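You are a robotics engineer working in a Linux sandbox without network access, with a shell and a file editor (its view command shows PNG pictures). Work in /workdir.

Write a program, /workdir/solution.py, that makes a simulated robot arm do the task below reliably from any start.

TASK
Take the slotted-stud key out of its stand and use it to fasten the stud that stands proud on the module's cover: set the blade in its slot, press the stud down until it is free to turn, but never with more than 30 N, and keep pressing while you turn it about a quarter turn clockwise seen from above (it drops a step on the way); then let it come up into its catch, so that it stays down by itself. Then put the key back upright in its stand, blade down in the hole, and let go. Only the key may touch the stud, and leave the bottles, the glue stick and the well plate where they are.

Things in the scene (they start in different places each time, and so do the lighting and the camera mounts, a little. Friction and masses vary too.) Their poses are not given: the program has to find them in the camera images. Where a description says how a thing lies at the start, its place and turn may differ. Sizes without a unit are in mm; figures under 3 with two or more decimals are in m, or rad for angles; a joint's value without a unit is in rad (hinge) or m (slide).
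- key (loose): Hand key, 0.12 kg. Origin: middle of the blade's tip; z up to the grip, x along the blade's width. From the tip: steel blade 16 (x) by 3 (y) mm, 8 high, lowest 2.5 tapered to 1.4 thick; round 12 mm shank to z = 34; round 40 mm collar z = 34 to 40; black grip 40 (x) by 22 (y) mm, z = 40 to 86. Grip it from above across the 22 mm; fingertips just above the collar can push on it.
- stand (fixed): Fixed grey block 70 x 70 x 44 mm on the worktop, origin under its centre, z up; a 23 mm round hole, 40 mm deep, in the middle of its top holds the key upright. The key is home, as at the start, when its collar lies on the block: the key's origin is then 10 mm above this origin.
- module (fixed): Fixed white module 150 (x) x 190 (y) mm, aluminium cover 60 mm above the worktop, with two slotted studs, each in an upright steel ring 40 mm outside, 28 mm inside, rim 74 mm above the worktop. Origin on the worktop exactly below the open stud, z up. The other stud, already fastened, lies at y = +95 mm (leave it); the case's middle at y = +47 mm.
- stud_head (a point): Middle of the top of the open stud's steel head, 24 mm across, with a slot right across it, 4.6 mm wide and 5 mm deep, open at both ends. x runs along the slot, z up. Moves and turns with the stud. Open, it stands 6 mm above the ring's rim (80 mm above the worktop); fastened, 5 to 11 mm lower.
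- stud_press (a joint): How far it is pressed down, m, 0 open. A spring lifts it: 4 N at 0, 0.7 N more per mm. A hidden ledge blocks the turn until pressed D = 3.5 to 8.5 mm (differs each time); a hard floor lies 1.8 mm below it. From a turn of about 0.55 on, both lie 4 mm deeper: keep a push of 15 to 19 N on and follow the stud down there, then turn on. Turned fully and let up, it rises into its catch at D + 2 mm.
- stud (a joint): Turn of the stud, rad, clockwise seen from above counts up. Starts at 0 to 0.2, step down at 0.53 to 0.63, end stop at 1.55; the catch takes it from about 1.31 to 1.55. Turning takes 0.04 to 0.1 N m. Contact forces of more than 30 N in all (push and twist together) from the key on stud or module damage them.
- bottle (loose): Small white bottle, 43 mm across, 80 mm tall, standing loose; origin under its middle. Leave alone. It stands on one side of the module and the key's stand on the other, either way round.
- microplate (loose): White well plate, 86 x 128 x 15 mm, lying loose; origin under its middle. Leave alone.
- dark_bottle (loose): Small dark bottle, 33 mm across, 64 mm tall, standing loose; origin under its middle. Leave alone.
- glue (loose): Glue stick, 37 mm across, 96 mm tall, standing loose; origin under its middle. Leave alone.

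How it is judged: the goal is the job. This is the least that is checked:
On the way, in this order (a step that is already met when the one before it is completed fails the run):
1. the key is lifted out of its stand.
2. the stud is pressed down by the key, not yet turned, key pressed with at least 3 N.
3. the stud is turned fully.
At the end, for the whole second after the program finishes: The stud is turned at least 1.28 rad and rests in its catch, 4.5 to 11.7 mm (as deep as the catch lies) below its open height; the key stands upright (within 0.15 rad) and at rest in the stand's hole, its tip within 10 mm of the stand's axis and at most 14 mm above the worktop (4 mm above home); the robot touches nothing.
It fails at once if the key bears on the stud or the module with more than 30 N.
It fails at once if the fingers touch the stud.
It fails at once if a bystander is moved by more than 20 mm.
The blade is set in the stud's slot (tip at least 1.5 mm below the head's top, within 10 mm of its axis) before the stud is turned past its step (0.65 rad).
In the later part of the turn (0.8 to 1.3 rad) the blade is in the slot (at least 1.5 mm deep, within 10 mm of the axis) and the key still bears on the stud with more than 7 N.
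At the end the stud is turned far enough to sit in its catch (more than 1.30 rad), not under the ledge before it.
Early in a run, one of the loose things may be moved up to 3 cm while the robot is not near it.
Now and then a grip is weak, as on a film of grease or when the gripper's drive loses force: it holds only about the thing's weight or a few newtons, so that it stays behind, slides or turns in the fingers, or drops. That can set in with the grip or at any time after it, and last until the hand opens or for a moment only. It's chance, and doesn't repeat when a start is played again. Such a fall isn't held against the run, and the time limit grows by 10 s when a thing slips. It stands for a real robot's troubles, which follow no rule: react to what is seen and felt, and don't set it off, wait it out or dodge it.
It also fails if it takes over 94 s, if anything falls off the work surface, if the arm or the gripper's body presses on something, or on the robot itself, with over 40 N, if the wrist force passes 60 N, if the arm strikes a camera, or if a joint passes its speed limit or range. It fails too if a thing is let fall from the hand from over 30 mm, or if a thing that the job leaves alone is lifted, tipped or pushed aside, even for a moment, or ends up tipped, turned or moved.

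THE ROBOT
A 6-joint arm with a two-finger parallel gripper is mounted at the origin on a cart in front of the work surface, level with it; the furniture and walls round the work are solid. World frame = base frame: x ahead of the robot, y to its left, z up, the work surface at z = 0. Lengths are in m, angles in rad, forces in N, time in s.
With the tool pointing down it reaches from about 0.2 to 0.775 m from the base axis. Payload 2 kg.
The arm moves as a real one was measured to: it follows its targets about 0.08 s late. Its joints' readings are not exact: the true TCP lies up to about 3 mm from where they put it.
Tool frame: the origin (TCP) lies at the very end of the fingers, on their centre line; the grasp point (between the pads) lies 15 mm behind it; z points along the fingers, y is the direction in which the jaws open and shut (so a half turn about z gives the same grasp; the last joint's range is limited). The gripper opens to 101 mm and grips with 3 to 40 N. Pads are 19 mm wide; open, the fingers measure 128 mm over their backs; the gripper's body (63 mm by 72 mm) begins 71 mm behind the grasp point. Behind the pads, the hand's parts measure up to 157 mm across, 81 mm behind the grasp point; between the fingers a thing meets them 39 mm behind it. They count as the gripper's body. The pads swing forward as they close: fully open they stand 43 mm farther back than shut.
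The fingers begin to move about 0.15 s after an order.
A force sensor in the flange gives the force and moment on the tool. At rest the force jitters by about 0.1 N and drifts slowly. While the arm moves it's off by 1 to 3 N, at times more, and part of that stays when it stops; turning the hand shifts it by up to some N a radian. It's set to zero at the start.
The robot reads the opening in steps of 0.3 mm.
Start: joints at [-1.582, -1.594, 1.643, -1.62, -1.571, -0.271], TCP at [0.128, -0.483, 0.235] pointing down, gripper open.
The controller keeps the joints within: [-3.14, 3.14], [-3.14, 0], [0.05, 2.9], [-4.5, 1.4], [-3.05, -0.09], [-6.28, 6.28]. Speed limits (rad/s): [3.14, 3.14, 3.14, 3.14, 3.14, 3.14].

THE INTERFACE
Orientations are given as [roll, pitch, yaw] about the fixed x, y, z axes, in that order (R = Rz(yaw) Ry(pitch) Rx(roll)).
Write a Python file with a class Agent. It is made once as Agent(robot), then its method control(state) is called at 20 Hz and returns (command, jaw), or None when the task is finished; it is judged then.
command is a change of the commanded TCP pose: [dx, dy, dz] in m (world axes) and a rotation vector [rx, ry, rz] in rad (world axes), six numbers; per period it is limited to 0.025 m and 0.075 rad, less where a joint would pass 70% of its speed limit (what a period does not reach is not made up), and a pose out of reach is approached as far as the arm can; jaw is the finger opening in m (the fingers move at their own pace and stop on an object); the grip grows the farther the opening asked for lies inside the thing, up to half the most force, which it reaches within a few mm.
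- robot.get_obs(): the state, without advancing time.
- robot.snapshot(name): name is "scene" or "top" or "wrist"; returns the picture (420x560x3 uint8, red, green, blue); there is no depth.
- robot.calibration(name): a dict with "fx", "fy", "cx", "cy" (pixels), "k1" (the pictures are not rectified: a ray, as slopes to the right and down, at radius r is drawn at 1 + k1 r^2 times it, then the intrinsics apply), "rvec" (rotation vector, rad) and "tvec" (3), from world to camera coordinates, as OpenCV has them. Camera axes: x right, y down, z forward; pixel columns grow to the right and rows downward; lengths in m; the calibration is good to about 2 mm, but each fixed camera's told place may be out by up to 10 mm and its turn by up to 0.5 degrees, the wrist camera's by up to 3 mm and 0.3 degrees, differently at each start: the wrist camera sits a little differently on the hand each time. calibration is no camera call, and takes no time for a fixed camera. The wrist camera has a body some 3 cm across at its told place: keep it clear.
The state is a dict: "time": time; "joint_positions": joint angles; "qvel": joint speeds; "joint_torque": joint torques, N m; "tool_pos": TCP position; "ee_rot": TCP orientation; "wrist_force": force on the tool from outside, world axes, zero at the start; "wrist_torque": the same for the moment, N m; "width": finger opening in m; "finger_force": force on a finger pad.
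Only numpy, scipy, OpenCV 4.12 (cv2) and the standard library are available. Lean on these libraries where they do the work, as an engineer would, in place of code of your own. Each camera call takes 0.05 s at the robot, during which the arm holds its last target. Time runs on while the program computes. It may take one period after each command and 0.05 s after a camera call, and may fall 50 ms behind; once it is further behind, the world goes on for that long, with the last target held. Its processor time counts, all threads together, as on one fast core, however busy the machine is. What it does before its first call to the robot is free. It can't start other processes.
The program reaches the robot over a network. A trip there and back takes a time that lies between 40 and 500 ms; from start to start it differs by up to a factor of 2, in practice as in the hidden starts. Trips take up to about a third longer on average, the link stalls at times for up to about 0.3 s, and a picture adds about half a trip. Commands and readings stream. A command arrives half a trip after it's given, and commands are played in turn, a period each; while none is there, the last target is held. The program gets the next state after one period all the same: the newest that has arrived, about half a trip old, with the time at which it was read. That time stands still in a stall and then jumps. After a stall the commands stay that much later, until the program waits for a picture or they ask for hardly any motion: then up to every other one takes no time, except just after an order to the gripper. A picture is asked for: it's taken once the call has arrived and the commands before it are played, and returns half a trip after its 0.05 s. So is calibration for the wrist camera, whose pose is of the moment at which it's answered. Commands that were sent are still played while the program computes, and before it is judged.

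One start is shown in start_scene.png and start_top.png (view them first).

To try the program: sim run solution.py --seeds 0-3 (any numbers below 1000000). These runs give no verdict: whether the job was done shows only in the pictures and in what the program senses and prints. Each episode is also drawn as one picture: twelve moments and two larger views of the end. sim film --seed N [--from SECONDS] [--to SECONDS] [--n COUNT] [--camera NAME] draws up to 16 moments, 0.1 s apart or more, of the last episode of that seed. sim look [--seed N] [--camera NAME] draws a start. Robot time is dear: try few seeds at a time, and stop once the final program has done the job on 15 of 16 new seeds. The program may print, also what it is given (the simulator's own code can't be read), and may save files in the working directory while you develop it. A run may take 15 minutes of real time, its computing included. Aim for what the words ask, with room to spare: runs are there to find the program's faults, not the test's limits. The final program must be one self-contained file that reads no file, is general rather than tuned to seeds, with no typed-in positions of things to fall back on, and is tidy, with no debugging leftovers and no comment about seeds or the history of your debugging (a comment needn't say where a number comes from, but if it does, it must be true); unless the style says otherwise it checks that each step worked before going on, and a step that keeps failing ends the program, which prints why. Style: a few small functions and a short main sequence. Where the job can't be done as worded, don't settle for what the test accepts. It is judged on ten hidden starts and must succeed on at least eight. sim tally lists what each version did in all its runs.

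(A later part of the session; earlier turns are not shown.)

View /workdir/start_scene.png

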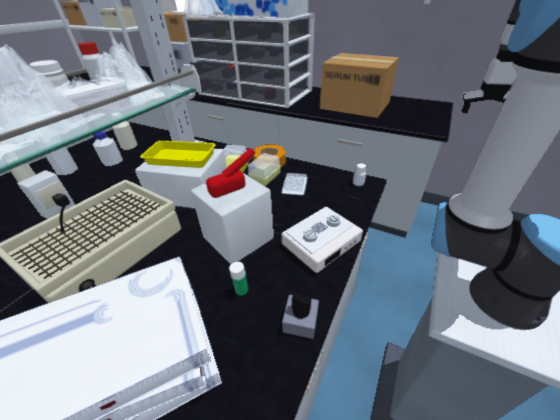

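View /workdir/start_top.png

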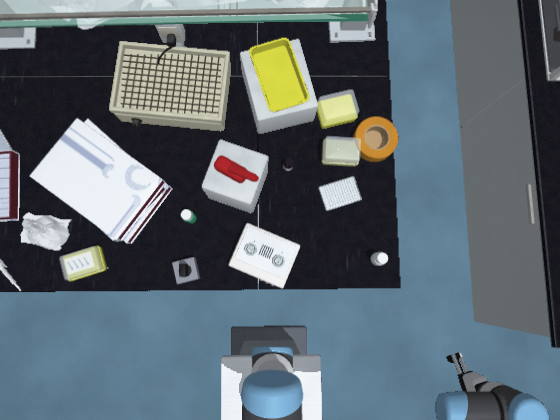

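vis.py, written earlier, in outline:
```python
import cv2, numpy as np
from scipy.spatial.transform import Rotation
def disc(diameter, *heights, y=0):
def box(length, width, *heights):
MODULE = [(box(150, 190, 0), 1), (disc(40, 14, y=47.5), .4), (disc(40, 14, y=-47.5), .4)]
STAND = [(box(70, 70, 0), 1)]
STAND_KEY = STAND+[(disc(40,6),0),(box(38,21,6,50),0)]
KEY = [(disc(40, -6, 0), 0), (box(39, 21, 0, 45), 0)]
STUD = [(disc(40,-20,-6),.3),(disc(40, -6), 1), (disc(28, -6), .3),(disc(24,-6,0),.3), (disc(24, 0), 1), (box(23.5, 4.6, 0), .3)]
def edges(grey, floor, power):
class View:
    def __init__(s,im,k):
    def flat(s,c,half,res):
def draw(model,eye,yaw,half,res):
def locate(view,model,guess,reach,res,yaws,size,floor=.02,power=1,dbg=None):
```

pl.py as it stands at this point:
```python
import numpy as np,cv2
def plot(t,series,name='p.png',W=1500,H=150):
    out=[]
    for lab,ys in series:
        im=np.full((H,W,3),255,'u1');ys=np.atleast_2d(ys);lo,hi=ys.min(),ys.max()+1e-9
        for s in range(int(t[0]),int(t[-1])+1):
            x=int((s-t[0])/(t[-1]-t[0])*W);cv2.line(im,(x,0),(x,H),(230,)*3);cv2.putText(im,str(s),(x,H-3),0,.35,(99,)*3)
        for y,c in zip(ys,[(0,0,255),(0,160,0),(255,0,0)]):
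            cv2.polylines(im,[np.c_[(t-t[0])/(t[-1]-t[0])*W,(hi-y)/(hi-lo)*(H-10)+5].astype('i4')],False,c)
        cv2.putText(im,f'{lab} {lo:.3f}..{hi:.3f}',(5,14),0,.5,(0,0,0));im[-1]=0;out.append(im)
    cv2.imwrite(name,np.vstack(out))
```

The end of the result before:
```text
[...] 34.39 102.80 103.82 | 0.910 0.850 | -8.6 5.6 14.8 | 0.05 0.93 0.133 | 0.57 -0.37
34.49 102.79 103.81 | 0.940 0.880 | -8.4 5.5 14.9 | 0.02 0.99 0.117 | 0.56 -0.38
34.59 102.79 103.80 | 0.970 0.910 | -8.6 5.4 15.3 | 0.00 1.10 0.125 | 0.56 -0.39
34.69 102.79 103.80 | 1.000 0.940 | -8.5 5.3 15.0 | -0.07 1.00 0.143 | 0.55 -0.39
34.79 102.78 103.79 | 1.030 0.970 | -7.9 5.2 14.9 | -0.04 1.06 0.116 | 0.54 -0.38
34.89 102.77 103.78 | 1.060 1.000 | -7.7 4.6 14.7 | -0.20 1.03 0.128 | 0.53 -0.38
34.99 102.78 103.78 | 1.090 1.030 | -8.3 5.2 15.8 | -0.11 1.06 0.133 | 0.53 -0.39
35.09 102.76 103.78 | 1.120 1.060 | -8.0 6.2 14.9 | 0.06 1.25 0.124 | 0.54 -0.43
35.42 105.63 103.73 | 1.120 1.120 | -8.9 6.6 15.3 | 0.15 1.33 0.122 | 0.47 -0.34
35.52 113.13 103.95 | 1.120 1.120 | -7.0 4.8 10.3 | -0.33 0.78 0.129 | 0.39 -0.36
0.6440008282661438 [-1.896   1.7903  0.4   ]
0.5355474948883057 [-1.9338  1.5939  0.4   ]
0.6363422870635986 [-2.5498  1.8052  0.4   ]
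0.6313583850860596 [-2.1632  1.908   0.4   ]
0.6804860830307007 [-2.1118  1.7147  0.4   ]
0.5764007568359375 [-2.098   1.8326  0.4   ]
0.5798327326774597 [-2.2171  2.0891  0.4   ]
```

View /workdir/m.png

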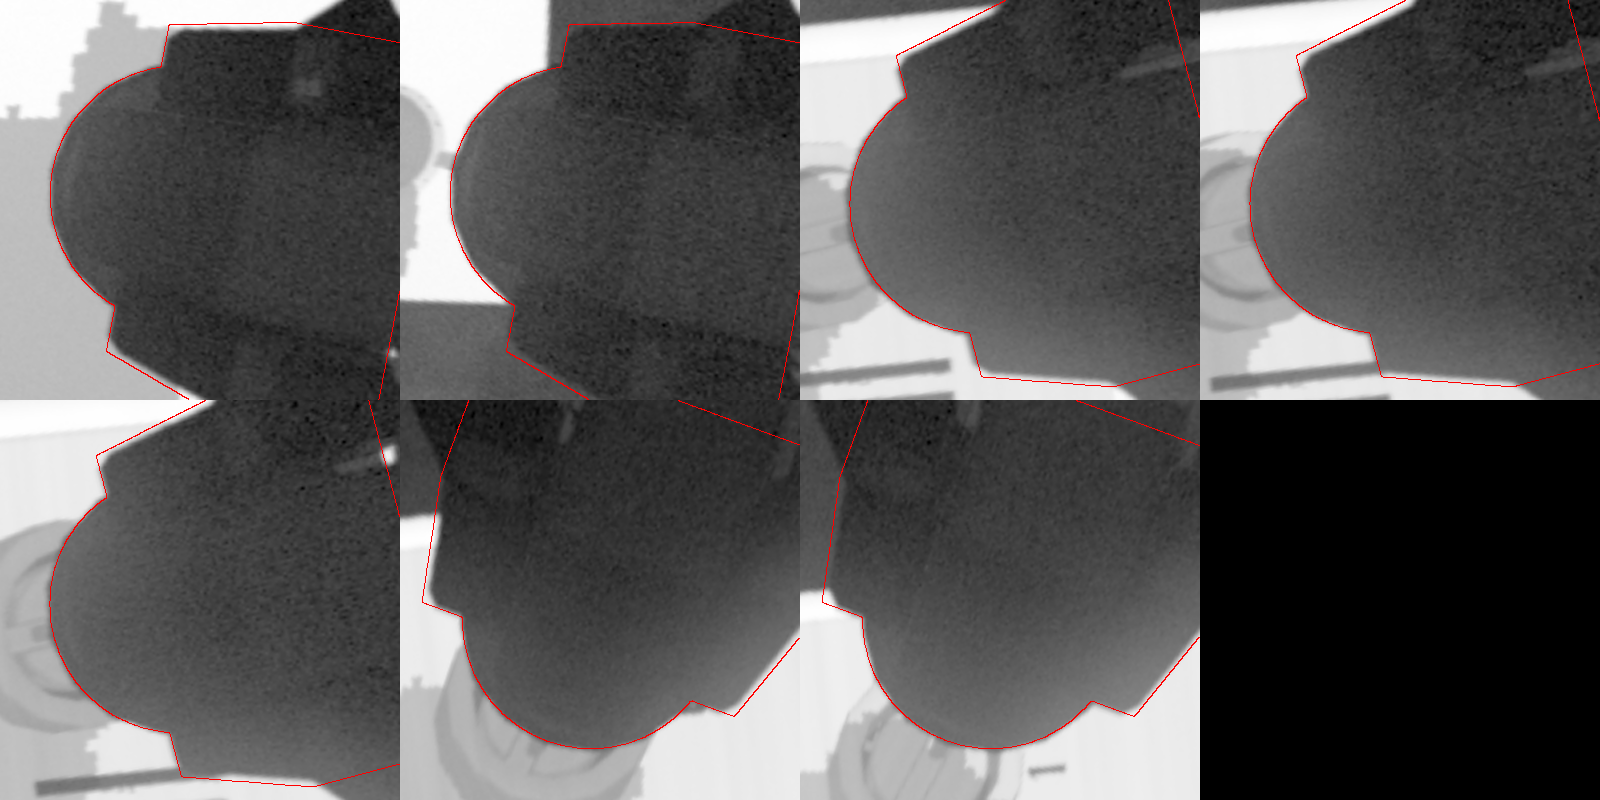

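```bash
cd /workdir; cat > solution.py <<'E'
"""Fasten the module's open quarter-turn stud with the key, then put the key back.

Things are found by matching their drawn outlines to camera pictures; heights are found by touch.
The hand always points down. Steps are generators that yield one command per control period.
"""
from collections import namedtuple

import cv2
import numpy as np
from scipy.spatial.transform import Rotation

cv2.setNumThreads(1)

MM = 1e-3
UP = np.array([0.0, 0.0, 1.0])

COVER_Z, HEAD_Z, SLOT_FLOOR_Z = 60 * MM, 80 * MM, 75 * MM
STAND_Z, COLLAR_Z = 44 * MM, 50 * MM    # top of the stand, and of the collar lying on it
BLADE_REACH = 40 * MM                   # from the collar's top to the blade's tip
LOOK_Z, CARRY_Z = 130 * MM, 145 * MM    # heights of the fingertips
JAW_WIDE, JAW_LOOSE, JAW_SHUT = 60 * MM, 27 * MM, 10 * MM

PUSH = 16.5                             # N, kept on the stud while it is turned
STIFFNESS = 13 / MM                     # N/m, of arm and key against the stud's floor
BLADE_PLAY = 0.1                        # rad by which the stud trails the blade
STEP_TURNS = (0.56, 0.59, 0.62, 0.65)   # turns at which to feel for the step
CATCH_TURN = 1.45
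TRIES = 3


class Failed(Exception):
    """A step did not work."""


def spin(yaw, points):
    return Rotation.from_euler("z", yaw).apply(points)


def at_height(point, z):
    return np.array([point[0], point[1], z])


# ---------------------------------------------------------------- seeing

def disc(diameter, *heights, y=0):
    angles = np.linspace(0, 2 * np.pi, 48, endpoint=False)
    r = diameter / 2
    return MM * np.array([[r * np.cos(a), y + r * np.sin(a), z] for a in angles for z in heights])


def box(length, width, *heights):
    return MM * np.array([[i * length / 2, j * width / 2, z]
                          for i in (-1, 1) for j in (-1, 1) for z in heights])


# parts: convex solids with their brightness, painted in order over the background's brightness.
# signed: whether it matters which side of an edge is the brighter one.
Shape = namedtuple("Shape", "name radius background parts signed", defaults=[True])
Match = namedtuple("Match", "score pos yaw")

MODULE = Shape("module", 130 * MM, 0, [
    (box(150, 190, 0), 1), (disc(40, 14, y=47.5), 0.4), (disc(40, 14, y=-47.5), 0.4)])
STAND = Shape("stand", 60 * MM, 0, [(box(70, 70, 0), 1), (disc(40, 6), 0), (box(38, 21, 6, 50), 0)])
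KEY = Shape("key", 60 * MM, 1, [(disc(40, -6, 0), 0), (box(39, 21, 0, 45), 0)], signed=False)
COLLAR = Shape("key's collar", 28 * MM, 1, [(disc(40, -6, 0), 0)])
STUD = Shape("open stud", 30 * MM, 1, [
    (disc(38, -20, -6), 0.3), (disc(38, -6), 1),                        # ring
    (disc(28, -6), 0.3), (disc(23.5, -6, 0), 0.3), (disc(23.5, 0), 1),  # head
    (box(23, 5, 0), 0.3), (box(23.5, 3.6, 0), 0.8)])                    # slot


class View:
    """A picture and its camera; rotation is from world to camera axes, eye the camera's place."""

    def __init__(self, picture, lens, rotation, eye):
        self.grey = np.log(cv2.cvtColor(picture, cv2.COLOR_RGB2GRAY).astype(np.float32) + 20)
        self.matrix = np.array([[lens["fx"], 0, lens["cx"]], [0, lens["fy"], lens["cy"]], [0, 0, 1]])
        self.distortion = np.array([lens["k1"], 0, 0, 0])
        self.rotation, self.eye = rotation, eye

    def flatten(self, centre, half, pixel):
        """The picture laid on the level plane through centre, with columns along x, rows along y."""
        corner = centre - pixel * np.array([half, half, 0])
        rays = self.rotation.as_matrix() @ np.column_stack([[pixel, 0, 0], [0, pixel, 0], corner - self.eye])
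        maps = cv2.initUndistortRectifyMap(self.matrix, self.distortion, np.linalg.inv(rays), np.eye(3),
                                           (2 * half + 1,) * 2, cv2.CV_32FC1)
        return cv2.remap(self.grey, *maps, cv2.INTER_LINEAR, borderMode=cv2.BORDER_REPLICATE)


def camera_pose(calibration):
    rotation = Rotation.from_rotvec(calibration["rvec"])
    return rotation, -rotation.inv().apply(calibration["tvec"])


def draw(shape, eye, yaw, half, pixel):
    """The shape as a flattened picture would show it, taken from eye (relative to the shape)."""
    side = 2 * half + 1
    canvas = np.full((3 * side, 3 * side), 255 * shape.background, np.uint8)
    for points, shade in shape.parts:
        points = spin(yaw, points)
        flat = eye[:2] + (points[:, :2] - eye[:2]) * eye[2] / (eye[2] - points[:, 2:])
        corners = np.round(16 * (3 * (flat / pixel + half) + 1)).astype(np.int32)
        cv2.fillConvexPoly(canvas, cv2.convexHull(corners), int(255 * shade), shift=4)
    return cv2.resize(canvas, (side, side), interpolation=cv2.INTER_AREA).astype(np.float32) / 255


def edges(grey, faint, signed):
    """Edge directions as vectors, of length 1 where the slope is well above faint."""
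    grey = cv2.GaussianBlur(grey, (0, 0), 0.8)
    slope = (cv2.Sobel(grey, cv2.CV_32F, 1, 0) + 1j * cv2.Sobel(grey, cv2.CV_32F, 0, 1)) / 8
    field = (slope / np.hypot(np.abs(slope), faint)) ** (1 if signed else 2)
    return np.dstack([field.real, field.imag])


def match(view, shape, guess, reach, yaws, pixel):
    """The best fit of the shape within reach of guess, over the given yaws."""
    half, margin = int(shape.radius / pixel), round(reach / pixel)
    seen = edges(view.flatten(guess, half + margin, pixel), max(0.02, 25 * pixel), shape.signed)
    fits = []
    for yaw in yaws:
        drawn = edges(draw(shape, view.eye - guess, yaw, half, pixel), 0.15, shape.signed)
        scores = cv2.matchTemplate(seen, drawn, cv2.TM_CCORR) / np.linalg.norm(drawn, axis=2).sum()
        _, score, _, (column, row) = cv2.minMaxLoc(scores)
        fits.append(Match(score, guess + pixel * np.array([column - margin, row - margin, 0]), yaw))
    return max(fits, key=lambda fit: fit.score)


def locate(view, shape, guess, reach, pixel, yaw=0.0, yaw_reach=np.pi / 2):
    """A coarse match, then a fine one."""
    rough = match(view, shape, guess, reach, yaw + np.arange(-yaw_reach, yaw_reach, 0.1), pixel)
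    return match(view, shape, rough.pos, 2 * pixel, rough.yaw + np.linspace(-0.09, 0.09, 13), pixel / 3)


def require(fit, shape, least=0.4):
    if fit.score < least:
        raise Failed(f"the {shape.name} is not to be seen (match {fit.score:.2f})")
    return fit


# ---------------------------------------------------------------- moving

class Arm:
    """The commanded pose, the newest readings, and the simple motions."""

    def __init__(self, robot):
        self.robot = robot
        self.state = robot.get_obs()
        self.pos, self.yaw = np.array(self.state["tool_pos"]), self.state["ee_rot"][2]
        self.jaw = JAW_WIDE
        self.heights = []       # every height commanded so far
        self.lag = 0            # periods until a command shows in the readings
        self.zero = 0.0
        self.lens = robot.calibration("wrist")
        rotation, eye = camera_pose(self.lens)
        self.mount_rotation = rotation * self.hand
        self.mount = self.hand.inv().apply(eye - self.pos)

    @property
    def hand(self):
        return Rotation.from_euler("xyz", self.state["ee_rot"])

    @property
    def push(self):
        return self.state["wrist_force"][2] - self.zero

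    def look(self):
        picture = self.robot.snapshot("wrist")
        hand = Rotation.from_euler("xyz", [np.pi, 0, self.yaw])
        return View(picture, self.lens, self.mount_rotation * hand.inv(), self.pos + hand.apply(self.mount))

    def step(self, shift=(0, 0, 0), turn=0.0):
        self.pos, self.yaw = self.pos + shift, self.yaw + turn
        self.heights.append(self.pos[2])
        yield [*shift, 0, 0, turn], self.jaw

    def hold(self, periods):
        for _ in range(periods):
            yield from self.step()

    def move(self, pos, yaw=None, rest=5):
        shift, turn = pos - self.pos, 0 if yaw is None else yaw - self.yaw
        periods = int(max(60 * np.sqrt(np.linalg.norm(shift)), 19 * abs(turn), 4))
        for share in np.diff(1 - np.cos(np.linspace(0, np.pi, periods + 1))) / 2:
            yield from self.step(share * shift, share * turn)
        yield from self.hold(rest)

    def approach(self, pos):
        """Move, wait for the readings to arrive there too, and zero the force."""
        yield from self.move(pos, rest=0)
        for waited in range(40):
            if np.linalg.norm(self.state["tool_pos"] - self.pos) < 0.2 * MM:
                break
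            yield from self.step()
        else:
            raise Failed("the arm does not reach its target")
        self.lag = waited + 3
        forces = []
        for _ in range(6):
            yield from self.step()
            forces.append(self.state["wrist_force"][2])
        self.zero = np.mean(forces[2:])

    def touch(self, lowest, lead):
        """Sink until something is felt and return that height, or None at lowest.

        The target stays within lead of the readings, which bounds the force however late they are.
        """
        while self.push < 2.5:
            height = self.state["tool_pos"][2]
            if height < lowest:
                return None
            yield from self.step(UP * np.clip(height - lead - self.pos[2], -lead / 6, 0))
        return self.state["tool_pos"][2]

    def set_jaw(self, opening):
        self.jaw = opening
        yield from self.hold(8)


# ---------------------------------------------------------------- the job

def survey(robot):
    """Rough poses of the module and the stand, searched for all over the arm's reach ahead."""
    lens = robot.calibration("top")
    view = View(robot.snapshot("top"), lens, *camera_pose(lens))
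    return [require(locate(view, shape, np.array([0.3, 0, z]), 0.5, 4 * MM), shape)
            for shape, z in ((MODULE, COVER_Z), (STAND, STAND_Z))]


def find_stud(arm, module):
    """The open stud's axis and its slot's yaw. Two opposite views also correct the camera's mount."""
    yield from arm.move(at_height(module.pos, LOOK_Z + 20 * MM), module.yaw - 0.1)
    view = arm.look()
    places = [at_height(module.pos + spin(module.yaw, [0, y, 0]), HEAD_Z) for y in (-47.5 * MM, 47.5 * MM)]
    rough = max((locate(view, STUD, place, 25 * MM, 0.6 * MM, arm.yaw, 0.25) for place in places),
                key=lambda fit: fit.score)
    fits = []
    for yaw in (rough.yaw, rough.yaw + np.pi):
        yield from arm.move(at_height(rough.pos, LOOK_Z), yaw)
        fits.append(require(locate(arm.look(), STUD, rough.pos, 12 * MM, 0.6 * MM, rough.yaw, 0.15), STUD))
    stud = Match(*(np.mean(values, axis=0) for values in zip(*fits)))
    arm.mount += spin(-arm.yaw, stud.pos - fits[1].pos) * [1, -1, -1]
    return stud._replace(yaw=stud.yaw + np.pi)


def see_collar(arm):
    """How well the held key's collar is seen, and where, in axes that turn with the hand."""
    fit = match(arm.look(), COLLAR, arm.pos, 20 * MM, [0], 0.25 * MM)
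    return fit._replace(pos=spin(-arm.yaw, fit.pos - arm.pos))


def take_key(arm, stand):
    """Grip the key with the fingertips just above its collar and lift it out."""
    arm.jaw = JAW_WIDE
    yield from arm.move(at_height(stand.pos, LOOK_Z), np.pi)
    key = require(locate(arm.look(), KEY, at_height(stand.pos, COLLAR_Z), 25 * MM, MM), KEY)
    arm.jaw = JAW_LOOSE
    yield from arm.move(key.pos + 60 * MM * UP, key.yaw + np.pi, rest=0)
    yield from arm.approach(key.pos + 4 * MM * UP)
    collar_z = yield from arm.touch(COLLAR_Z - 6 * MM, 1.0 * MM)
    if collar_z is None:
        raise Failed("the fingertips do not meet the key's collar")
    yield from arm.move(at_height(arm.pos, collar_z + 1.0 * MM), rest=0)
    yield from arm.set_jaw(JAW_SHUT)
    home = arm.pos
    print("grip", see_collar(arm), collar_z, arm.lag)
    yield from arm.move(at_height(home, CARRY_Z), rest=0)
    return home


def bear(arm, stud, turn=0.0):
    """One period of keeping the push on, allowing for the commands that are still under way."""
    height = arm.heights[-arm.lag] - (PUSH - arm.push) / STIFFNESS
    shift = 0.03 * (stud.pos - arm.state["tool_pos"])
    shift[2] = np.clip(height - arm.pos[2], -0.2 * MM, 0.4 * MM)
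    yield from arm.step(shift, turn)


def press_to_floor(arm, stud, lowest):
    while arm.push < PUSH - 1:
        if arm.state["tool_pos"][2] < lowest:
            raise Failed("the stud's floor is not felt")
        yield from bear(arm, stud)
    return arm.state["tool_pos"][2]


def turn_to(arm, stud, yaw):
    while arm.yaw > yaw + 1e-6:
        yield from bear(arm, stud, max(yaw - arm.yaw, -0.02))
    for _ in range(arm.lag):
        yield from bear(arm, stud)


def fasten(arm, module, stud, home):
    unturned = module.yaw + np.pi - BLADE_PLAY
    seated = home[2] - COLLAR_Z + SLOT_FLOOR_Z + BLADE_REACH
    yield from arm.move(at_height(stud.pos, CARRY_Z), stud.yaw)
    print("over stud", see_collar(arm))
    yield from arm.approach(at_height(stud.pos, seated + 8 * MM))
    top = yield from arm.touch(seated - 5 * MM, 2.5 * MM)
    print("top", top, seated, arm.lag)
    yield from arm.move(at_height(arm.pos, top - 4.5 * MM), rest=arm.lag)
    floor = yield from press_to_floor(arm, stud, top - 14 * MM)
    for turn in STEP_TURNS:
        yield from turn_to(arm, stud, unturned - turn)
        if arm.push < PUSH - 3:
            break
    print("step", turn, top - floor, arm.push)
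    yield from arm.move(at_height(arm.pos, floor - 4.2 * MM), rest=arm.lag)
    deep = yield from press_to_floor(arm, stud, floor - 7 * MM)
    yield from turn_to(arm, stud, unturned - CATCH_TURN)
    deep2 = arm.state["tool_pos"][2]
    yield from arm.move(arm.pos + 2 * MM * UP, arm.yaw + BLADE_PLAY / 2, rest=0)
    while arm.push > 3 and arm.pos[2] < top + 8 * MM:
        yield from arm.step(0.2 * MM * UP)
    print("catch", floor - deep, floor - deep2, arm.state["tool_pos"][2] - deep2)
    yield from arm.move(at_height(arm.pos, CARRY_Z))
    print("after", see_collar(arm))


def return_key(arm, home):
    yield from arm.move(at_height(home, CARRY_Z), np.pi, rest=0)
    yield from arm.move(home + 50 * MM * UP)
    print("over stand", see_collar(arm))
    yield from arm.approach(home + 3 * MM * UP)
    z = yield from arm.touch(home[2] - 3 * MM, 1.0 * MM)
    print("down", z, home[2])
    yield from arm.set_jaw(40 * MM)
    yield from arm.move(at_height(home, LOOK_Z))
    key = require(locate(arm.look(), KEY, at_height(home, COLLAR_Z), 25 * MM, MM), KEY)
    print("end", key, home)


def job(arm):
    module, stand = survey(arm.robot)
    stud = yield from find_stud(arm, module)
    print(module, stand, stud, sep="\n")
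    home = yield from take_key(arm, stand)
    yield from fasten(arm, module, stud, home)
    yield from return_key(arm, home)


class Agent:
    def __init__(self, robot):
        self.arm = Arm(robot)
        self.steps = job(self.arm)

    def control(self, state):
        self.arm.state = state
        try:
            return next(self.steps, None)
        except Failed as reason:
            print(f"Stopped: {reason}.")
            return None
E
cat > wrap.txt <<'E'

import pickle as _pk, os as _os, time as _tm
np.set_printoptions(precision=4,suppress=True)
_Base=Agent
class _R:
    def __init__(s,r,out): s.r=r; s.out=out
    def get_obs(s): return s.r.get_obs()
    def calibration(s,n): return s.r.calibration(n)
    def snapshot(s,n): return s.r.snapshot(n)
_out=[]
_vi=View.__init__
def _v(s,picture,lens,rotation,eye):
    _vi(s,picture,lens,rotation,eye); _out.append((picture,lens,rotation.as_rotvec(),eye,len(_log)))
View.__init__=_v
_log=[]
class Agent(_Base):
    def __init__(s,robot):
        _out.clear();_log.clear();super().__init__(robot)
        s.name='d/r_%d.pkl'%int(s.arm.lens['fx']*1000); print(s.name)
    def control(s,st):
        a=s.arm
        _log.append([st['time'],*a.pos,a.yaw,*st['tool_pos'],st['ee_rot'][2],*st['wrist_force'],*st['wrist_torque'],st['width'],st['finger_force'],a.zero])
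        c=super().control(st)
        if c is None or len(_log)%200==0: _pk.dump((_out,np.array(_log)),open(s.name,'wb'))
        return c
E
cat > run.sh <<'E'
cat solution.py wrap.txt > dev.py; sim run dev.py --seeds $1
E
sh run.sh 0-3
```

```text
seed 0: ran (33.67 s, 1.04 s of it while the program computed)
  peaks (forces smoothed over 0.04 s; joint_speed as a share of its limit): {'wrist_N': 37.63, 'joint_speed': 0.67}
  printed:
    d/r_460107.pkl
    Match(score=0.9109140634536743, pos=array([ 0.5573, -0.0227,  0.06  ]), yaw=np.float64(-0.44079632679489555))
    Match(score=0.9338445663452148, pos=array([ 0.428, -0.316,  0.044]), yaw=np.float64(-0.5007963267948956))
    Match(score=np.float64(0.47479018568992615), pos=array([0.5726, 0.0202, 0.08  ]), yaw=np.float64(2.1632963267948977))
    grip Match(score=0.37800586223602295, pos=array([-0.0012, -0.0009,  0.    ]), yaw=0) 0.04859041874112474 6
    over stud Match(score=0.39071446657180786, pos=array([-0.0011, -0.0008,  0.    ]), yaw=0)
    top 0.11362835944398543 0.11459041874112474 8
    step 0.62 0.0020796558788633845 13.312309337132138
    catch 0.0008497881188379158 0.002721626069217581 -0.0002162589401536602
    after Match(score=0.39648956060409546, pos=array([-0.0008, -0.0008,  0.    ]), yaw=0)
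    over stand Match(score=0.38801315426826477, pos=array([-0.0007, -0.0005,  0.    ]), yaw=0)
    Stopped: the arm does not reach its target.
seed 1: ran (38.03 s, 1.17 s of it while the program computed)
  peaks (forces smoothed over 0.04 s; joint_speed as a share of its limit): {'wrist_N': 17.21, 'joint_speed': 0.47}
  printed:
    d/r_460107.pkl
    Match(score=0.9077869057655334, pos=array([ 0.488 , -0.0013,  0.06  ]), yaw=np.float64(-0.10079632679489522))
    Match(score=0.9614949226379395, pos=array([0.4387, 0.1893, 0.044 ]), yaw=np.float64(0.04420367320510486))
    Match(score=np.float64(0.7723861932754517), pos=array([ 0.4902, -0.0632,  0.08  ]), yaw=np.float64(2.933296326794898))
    grip Match(score=0.3969559967517853, pos=array([ 0.0005, -0.0001,  0.    ]), yaw=0) 0.04834585105725024 7
    over stud Match(score=0.40490153431892395, pos=array([0.0002, 0.0001, 0.    ]), yaw=0)
    top 0.11435464862929155 0.11434585105725023 8
    step 0.56 0.00682860635662981 8.757719644152951
    catch 0.003941814183409276 0.003967274433022833 0.004622441848430026
    after Match(score=0.4009454846382141, pos=array([0.0002, 0.    , 0.    ]), yaw=0)
    over stand Match(score=0.39477044343948364, pos=array([ 0.0007, -0.0005,  0.    ]), yaw=0)
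    down 0.049464146643983825 0.04934585105725024
    end Match(score=0.6730855107307434, pos=array([0.445 , 0.1757, 0.05  ]), yaw=np.float64(-0.04079632679489523)) [0.4467 0.1757 0.0493]
seed 2: ran (43.58 s, 1.2 s of it while the program computed)
  peaks (forces smoothed over 0.04 s; joint_speed as a share of its limit): {'wrist_N': 16.94, 'joint_speed': 0.57}
  printed:
    d/r_460107.pkl
    Match(score=0.8639253377914429, pos=array([ 0.5653, -0.056 ,  0.06  ]), yaw=np.float64(-0.4157963267948955))
    Match(score=0.9432265162467957, pos=array([ 0.5293, -0.3267,  0.044 ]), yaw=np.float64(-0.3557963267948955))
    Match(score=np.float64(0.7760067284107208), pos=array([ 0.5392, -0.1019,  0.08  ]), yaw=np.float64(2.6107963267948975))
    grip Match(score=0.3609451353549957, pos=array([-0.0006,  0.0001,  0.    ]), yaw=0) 0.04902828200027626 6
    over stud Match(score=0.4149886667728424, pos=array([-0.001 ,  0.0003,  0.    ]), yaw=0)
    top 0.11465090118902213 0.11502828200027626 11
    step 0.56 0.010031216658140843 11.218098609771804
    catch 0.003912120063786301 0.003799191272985239 0.0044368762061097605
    after Match(score=0.38000789284706116, pos=array([-0.001 , -0.0001,  0.    ]), yaw=0)
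    over stand Match(score=0.33911842107772827, pos=array([-0.0005,  0.    ,  0.    ]), yaw=0)
    down 0.05015538119109969 0.05002828200027626
    end Match(score=0.690978467464447, pos=array([ 0.5203, -0.3297,  0.05  ]), yaw=np.float64(-0.04079632679489523)) [ 0.5207 -0.3297  0.05  ]
seed 3: ran (40.8 s, 1.23 s of it while the program computed)
  peaks (forces smoothed over 0.04 s; joint_speed as a share of its limit): {'wrist_N': 17.86, 'joint_speed': 0.47}
  printed:
    d/r_460107.pkl
    Match(score=0.9334860444068909, pos=array([ 0.596 , -0.0747,  0.06  ]), yaw=np.float64(-0.5707963267948957))
    Match(score=0.9514213800430298, pos=array([0.512 , 0.2027, 0.044 ]), yaw=np.float64(-0.4007963267948955))
    Match(score=np.float64(0.4267849922180176), pos=array([ 0.5711, -0.1078,  0.08  ]), yaw=np.float64(2.438296326794897))
    grip Match(score=0.3457331359386444, pos=array([-0.0013, -0.    ,  0.    ]), yaw=0) 0.048728572834942904 7
    over stud Match(score=0.3808008134365082, pos=array([-0.0014, -0.0002,  0.    ]), yaw=0)
    top 0.11481239556604755 0.1147285728349429 9
    step 0.56 0.00784609497529079 8.762918679250884
    catch 0.0038903992954125444 0.003917571418269844 0.00457597482584346
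    after Match(score=0.3863200843334198, pos=array([-0.0013, -0.0002,  0.    ]), yaw=0)
    over stand Match(score=0.3622197210788727, pos=array([-0.0012, -0.0005,  0.    ]), yaw=0)
    down 0.04965815125712991 0.049728572834942905
    end Match(score=0.7159330248832703, pos=array([0.512 , 0.2097, 0.05  ]), yaw=np.float64(-0.0007963267948951358)) [0.512  0.2097 0.0497]
seed 0 drawn, picture: /workdir/pics/film_7_0.png
seed 1 drawn, picture: /workdir/pics/film_7_1.png
seed 2 drawn, picture: /workdir/pics/film_7_2.png
seed 3 drawn, picture: /workdir/pics/film_7_3.png
4 run
```

```bash
cd /workdir; sed -i "s/int(s.arm.lens\['fx'\]\*1000)/int(abs(s.arm.mount[0])*1e8)/" wrap.txt; cat > show.py <<'E'
import sys,pickle,numpy as np,cv2
from vis import sheet
from pl import plot
o,L=pickle.load(open(sys.argv[1],'rb'))
sheet([cv2.resize(x[0][...,::-1],(448,336)) for x in o[1:]],4)
L=L[L[:,0]>float(sys.argv[2])]
plot(L[:,0],[('z',np.clip(L[:,[3,7]].T*1e3,0,150)),('yaw',L[:,4]),('fz',L[:,11]-L[:,17]),('fxy',L[:,9:11].T),('tz',L[:,14]),('w',np.clip(L[:,15],0,.03)*1e3),('ff',L[:,16])],H=130)
E
python show.py d/r_460107.pkl 10
```

View /workdir/m.png

View /workdir/p.png

View /workdir/pics/film_7_0.png

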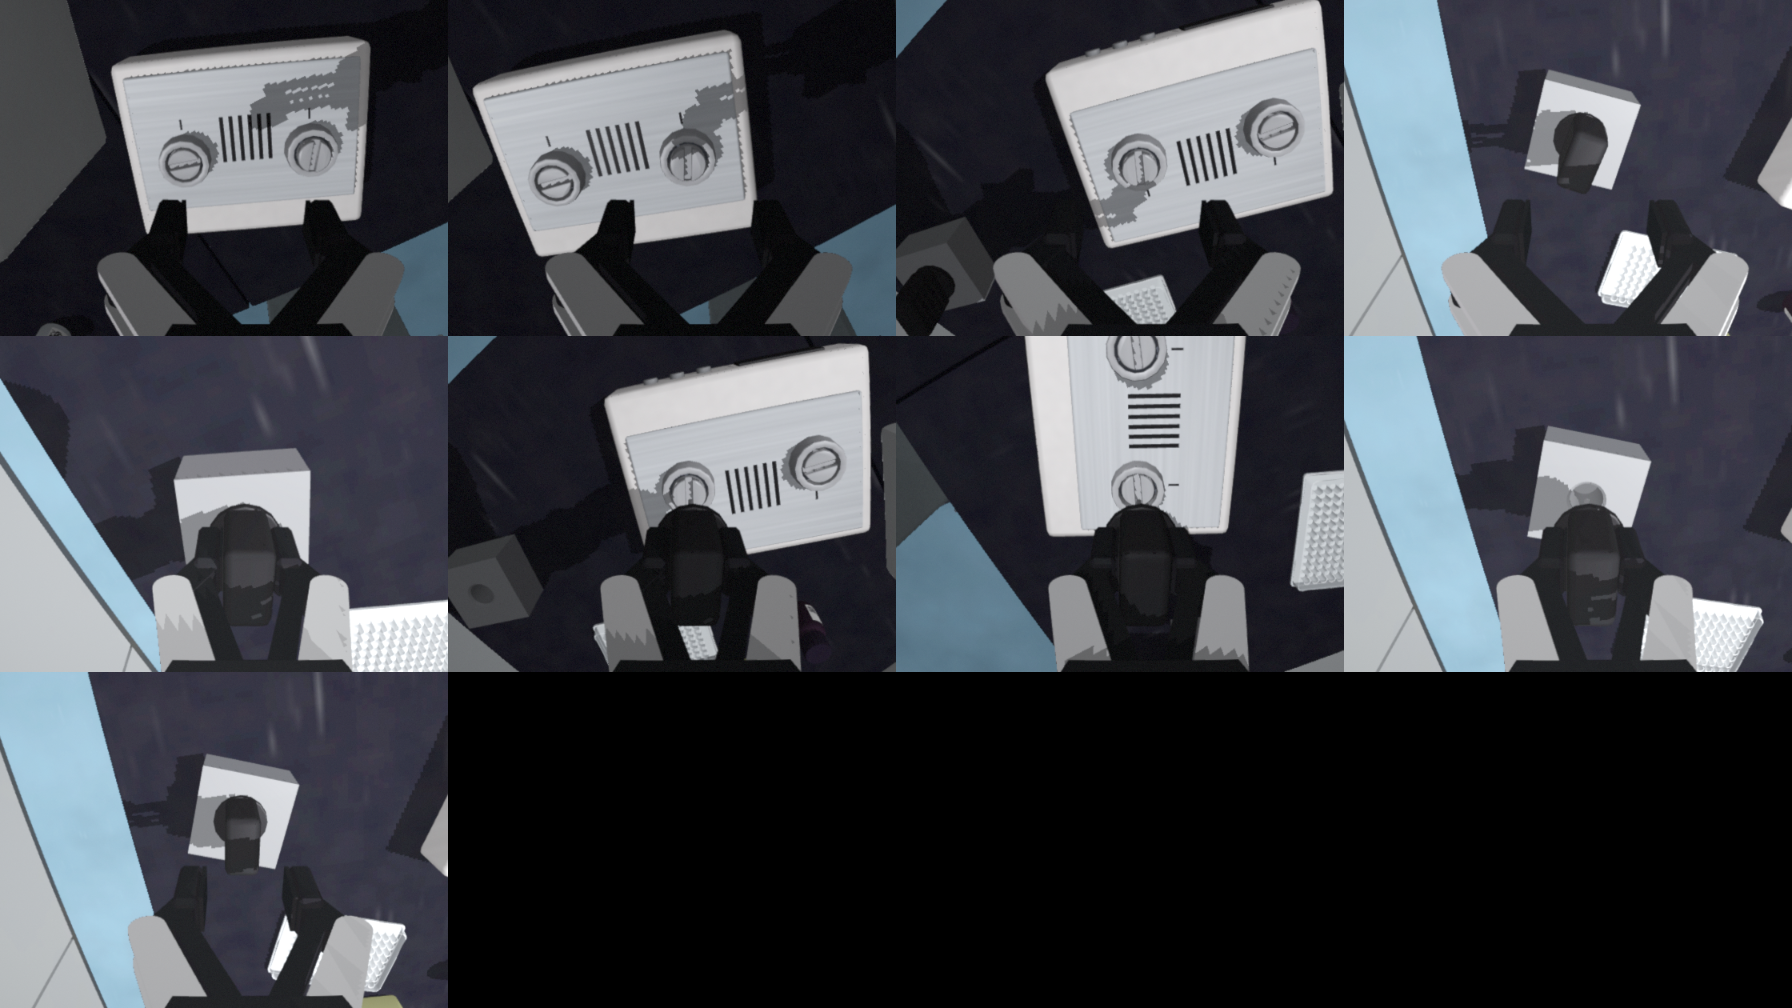

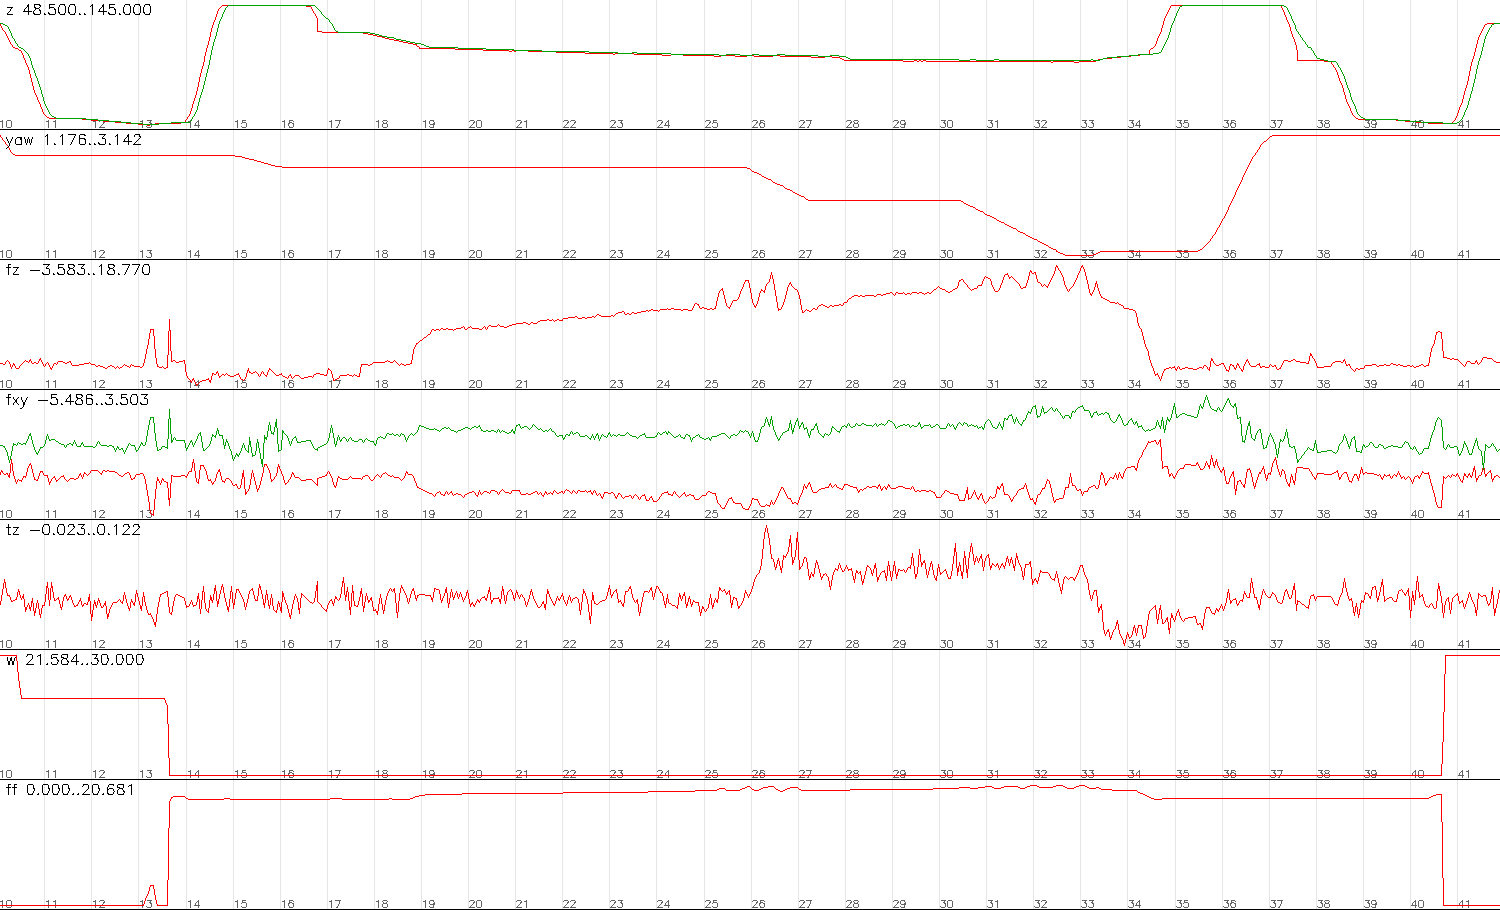

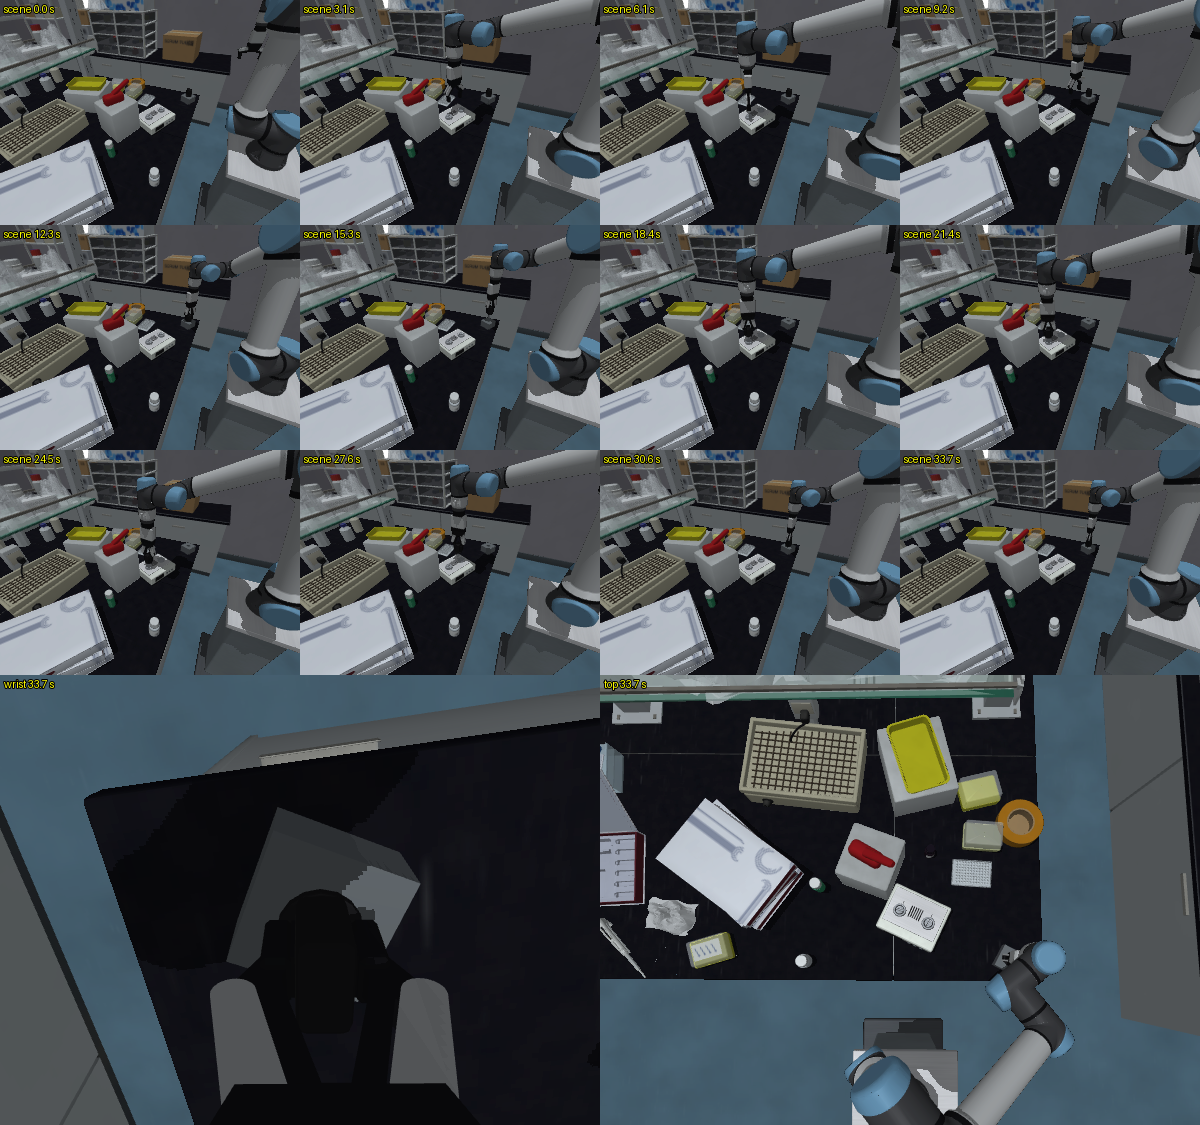

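```bash
cd /workdir; rm d/r_*; sed -i 's/periods = int(max(60 \* np.sqrt(np.linalg.norm(shift)), 19 \* abs(turn), 4))/periods = max(int(np.hypot(55 * np.sqrt(np.linalg.norm(shift)), 26 * turn)), 4)/' solution.py
cat solution.py wrap.txt > probe.py; cat >> probe.py <<'E'
def job(arm):
    module, stand = survey(arm.robot)
    yield from arm.move(at_height(module.pos, LOOK_Z + 20 * MM), module.yaw - 0.1)
    view = arm.look()
    place=at_height(module.pos + spin(module.yaw, [0, -.0475, 0]), HEAD_Z)
    r=locate(view, STUD, place, 25 * MM, 0.6 * MM, arm.yaw, 0.25)
    for yaw in (0,np.pi):
        yield from arm.move(at_height(r.pos, LOOK_Z), module.yaw-.1+yaw)
        arm.look()
E
sim run probe.py --seeds 0,3,4,5,6,7,8,9 | grep -v drawn
```

```text
seed 0: ran (10.27 s, 0.63 s of it while the program computed)
  peaks (forces smoothed over 0.04 s; joint_speed as a share of its limit): {'wrist_N': 0.72, 'joint_speed': 0.38}
  printed:
    d/r_9673092.pkl
seed 3: ran (10.32 s, 0.64 s of it while the program computed)
  peaks (forces smoothed over 0.04 s; joint_speed as a share of its limit): {'wrist_N': 0.7, 'joint_speed': 0.38}
  printed:
    d/r_9673079.pkl
seed 4: ran (10.54 s, 0.57 s of it while the program computed)
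  peaks (forces smoothed over 0.04 s; joint_speed as a share of its limit): {'wrist_N': 1.44, 'joint_speed': 0.38}
  printed:
    d/r_9673006.pkl
seed 5: ran (10.49 s, 0.62 s of it while the program computed)
  peaks (forces smoothed over 0.04 s; joint_speed as a share of its limit): {'wrist_N': 3.82, 'joint_speed': 0.38}
  printed:
    d/r_9673234.pkl
seed 6: ran (10.62 s, 0.53 s of it while the program computed)
  peaks (forces smoothed over 0.04 s; joint_speed as a share of its limit): {'wrist_N': 1.6, 'joint_speed': 0.38}
  printed:
    d/r_9673029.pkl
seed 7: ran (10.52 s, 0.58 s of it while the program computed)
  peaks (forces smoothed over 0.04 s; joint_speed as a share of its limit): {'wrist_N': 0.7, 'joint_speed': 0.38}
  printed:
    d/r_9672903.pkl
seed 8: ran (10.59 s, 0.56 s of it while the program computed)
  peaks (forces smoothed over 0.04 s; joint_speed as a share of its limit): {'wrist_N': 3.31, 'joint_speed': 0.38}
  printed:
    d/r_9673153.pkl
seed 9: ran (11.15 s, 0.59 s of it while the program computed)
  peaks (forces smoothed over 0.04 s; joint_speed as a share of its limit): {'wrist_N': 0.67, 'joint_speed': 0.38}
  printed:
    d/r_9673350.pkl
8 run
```

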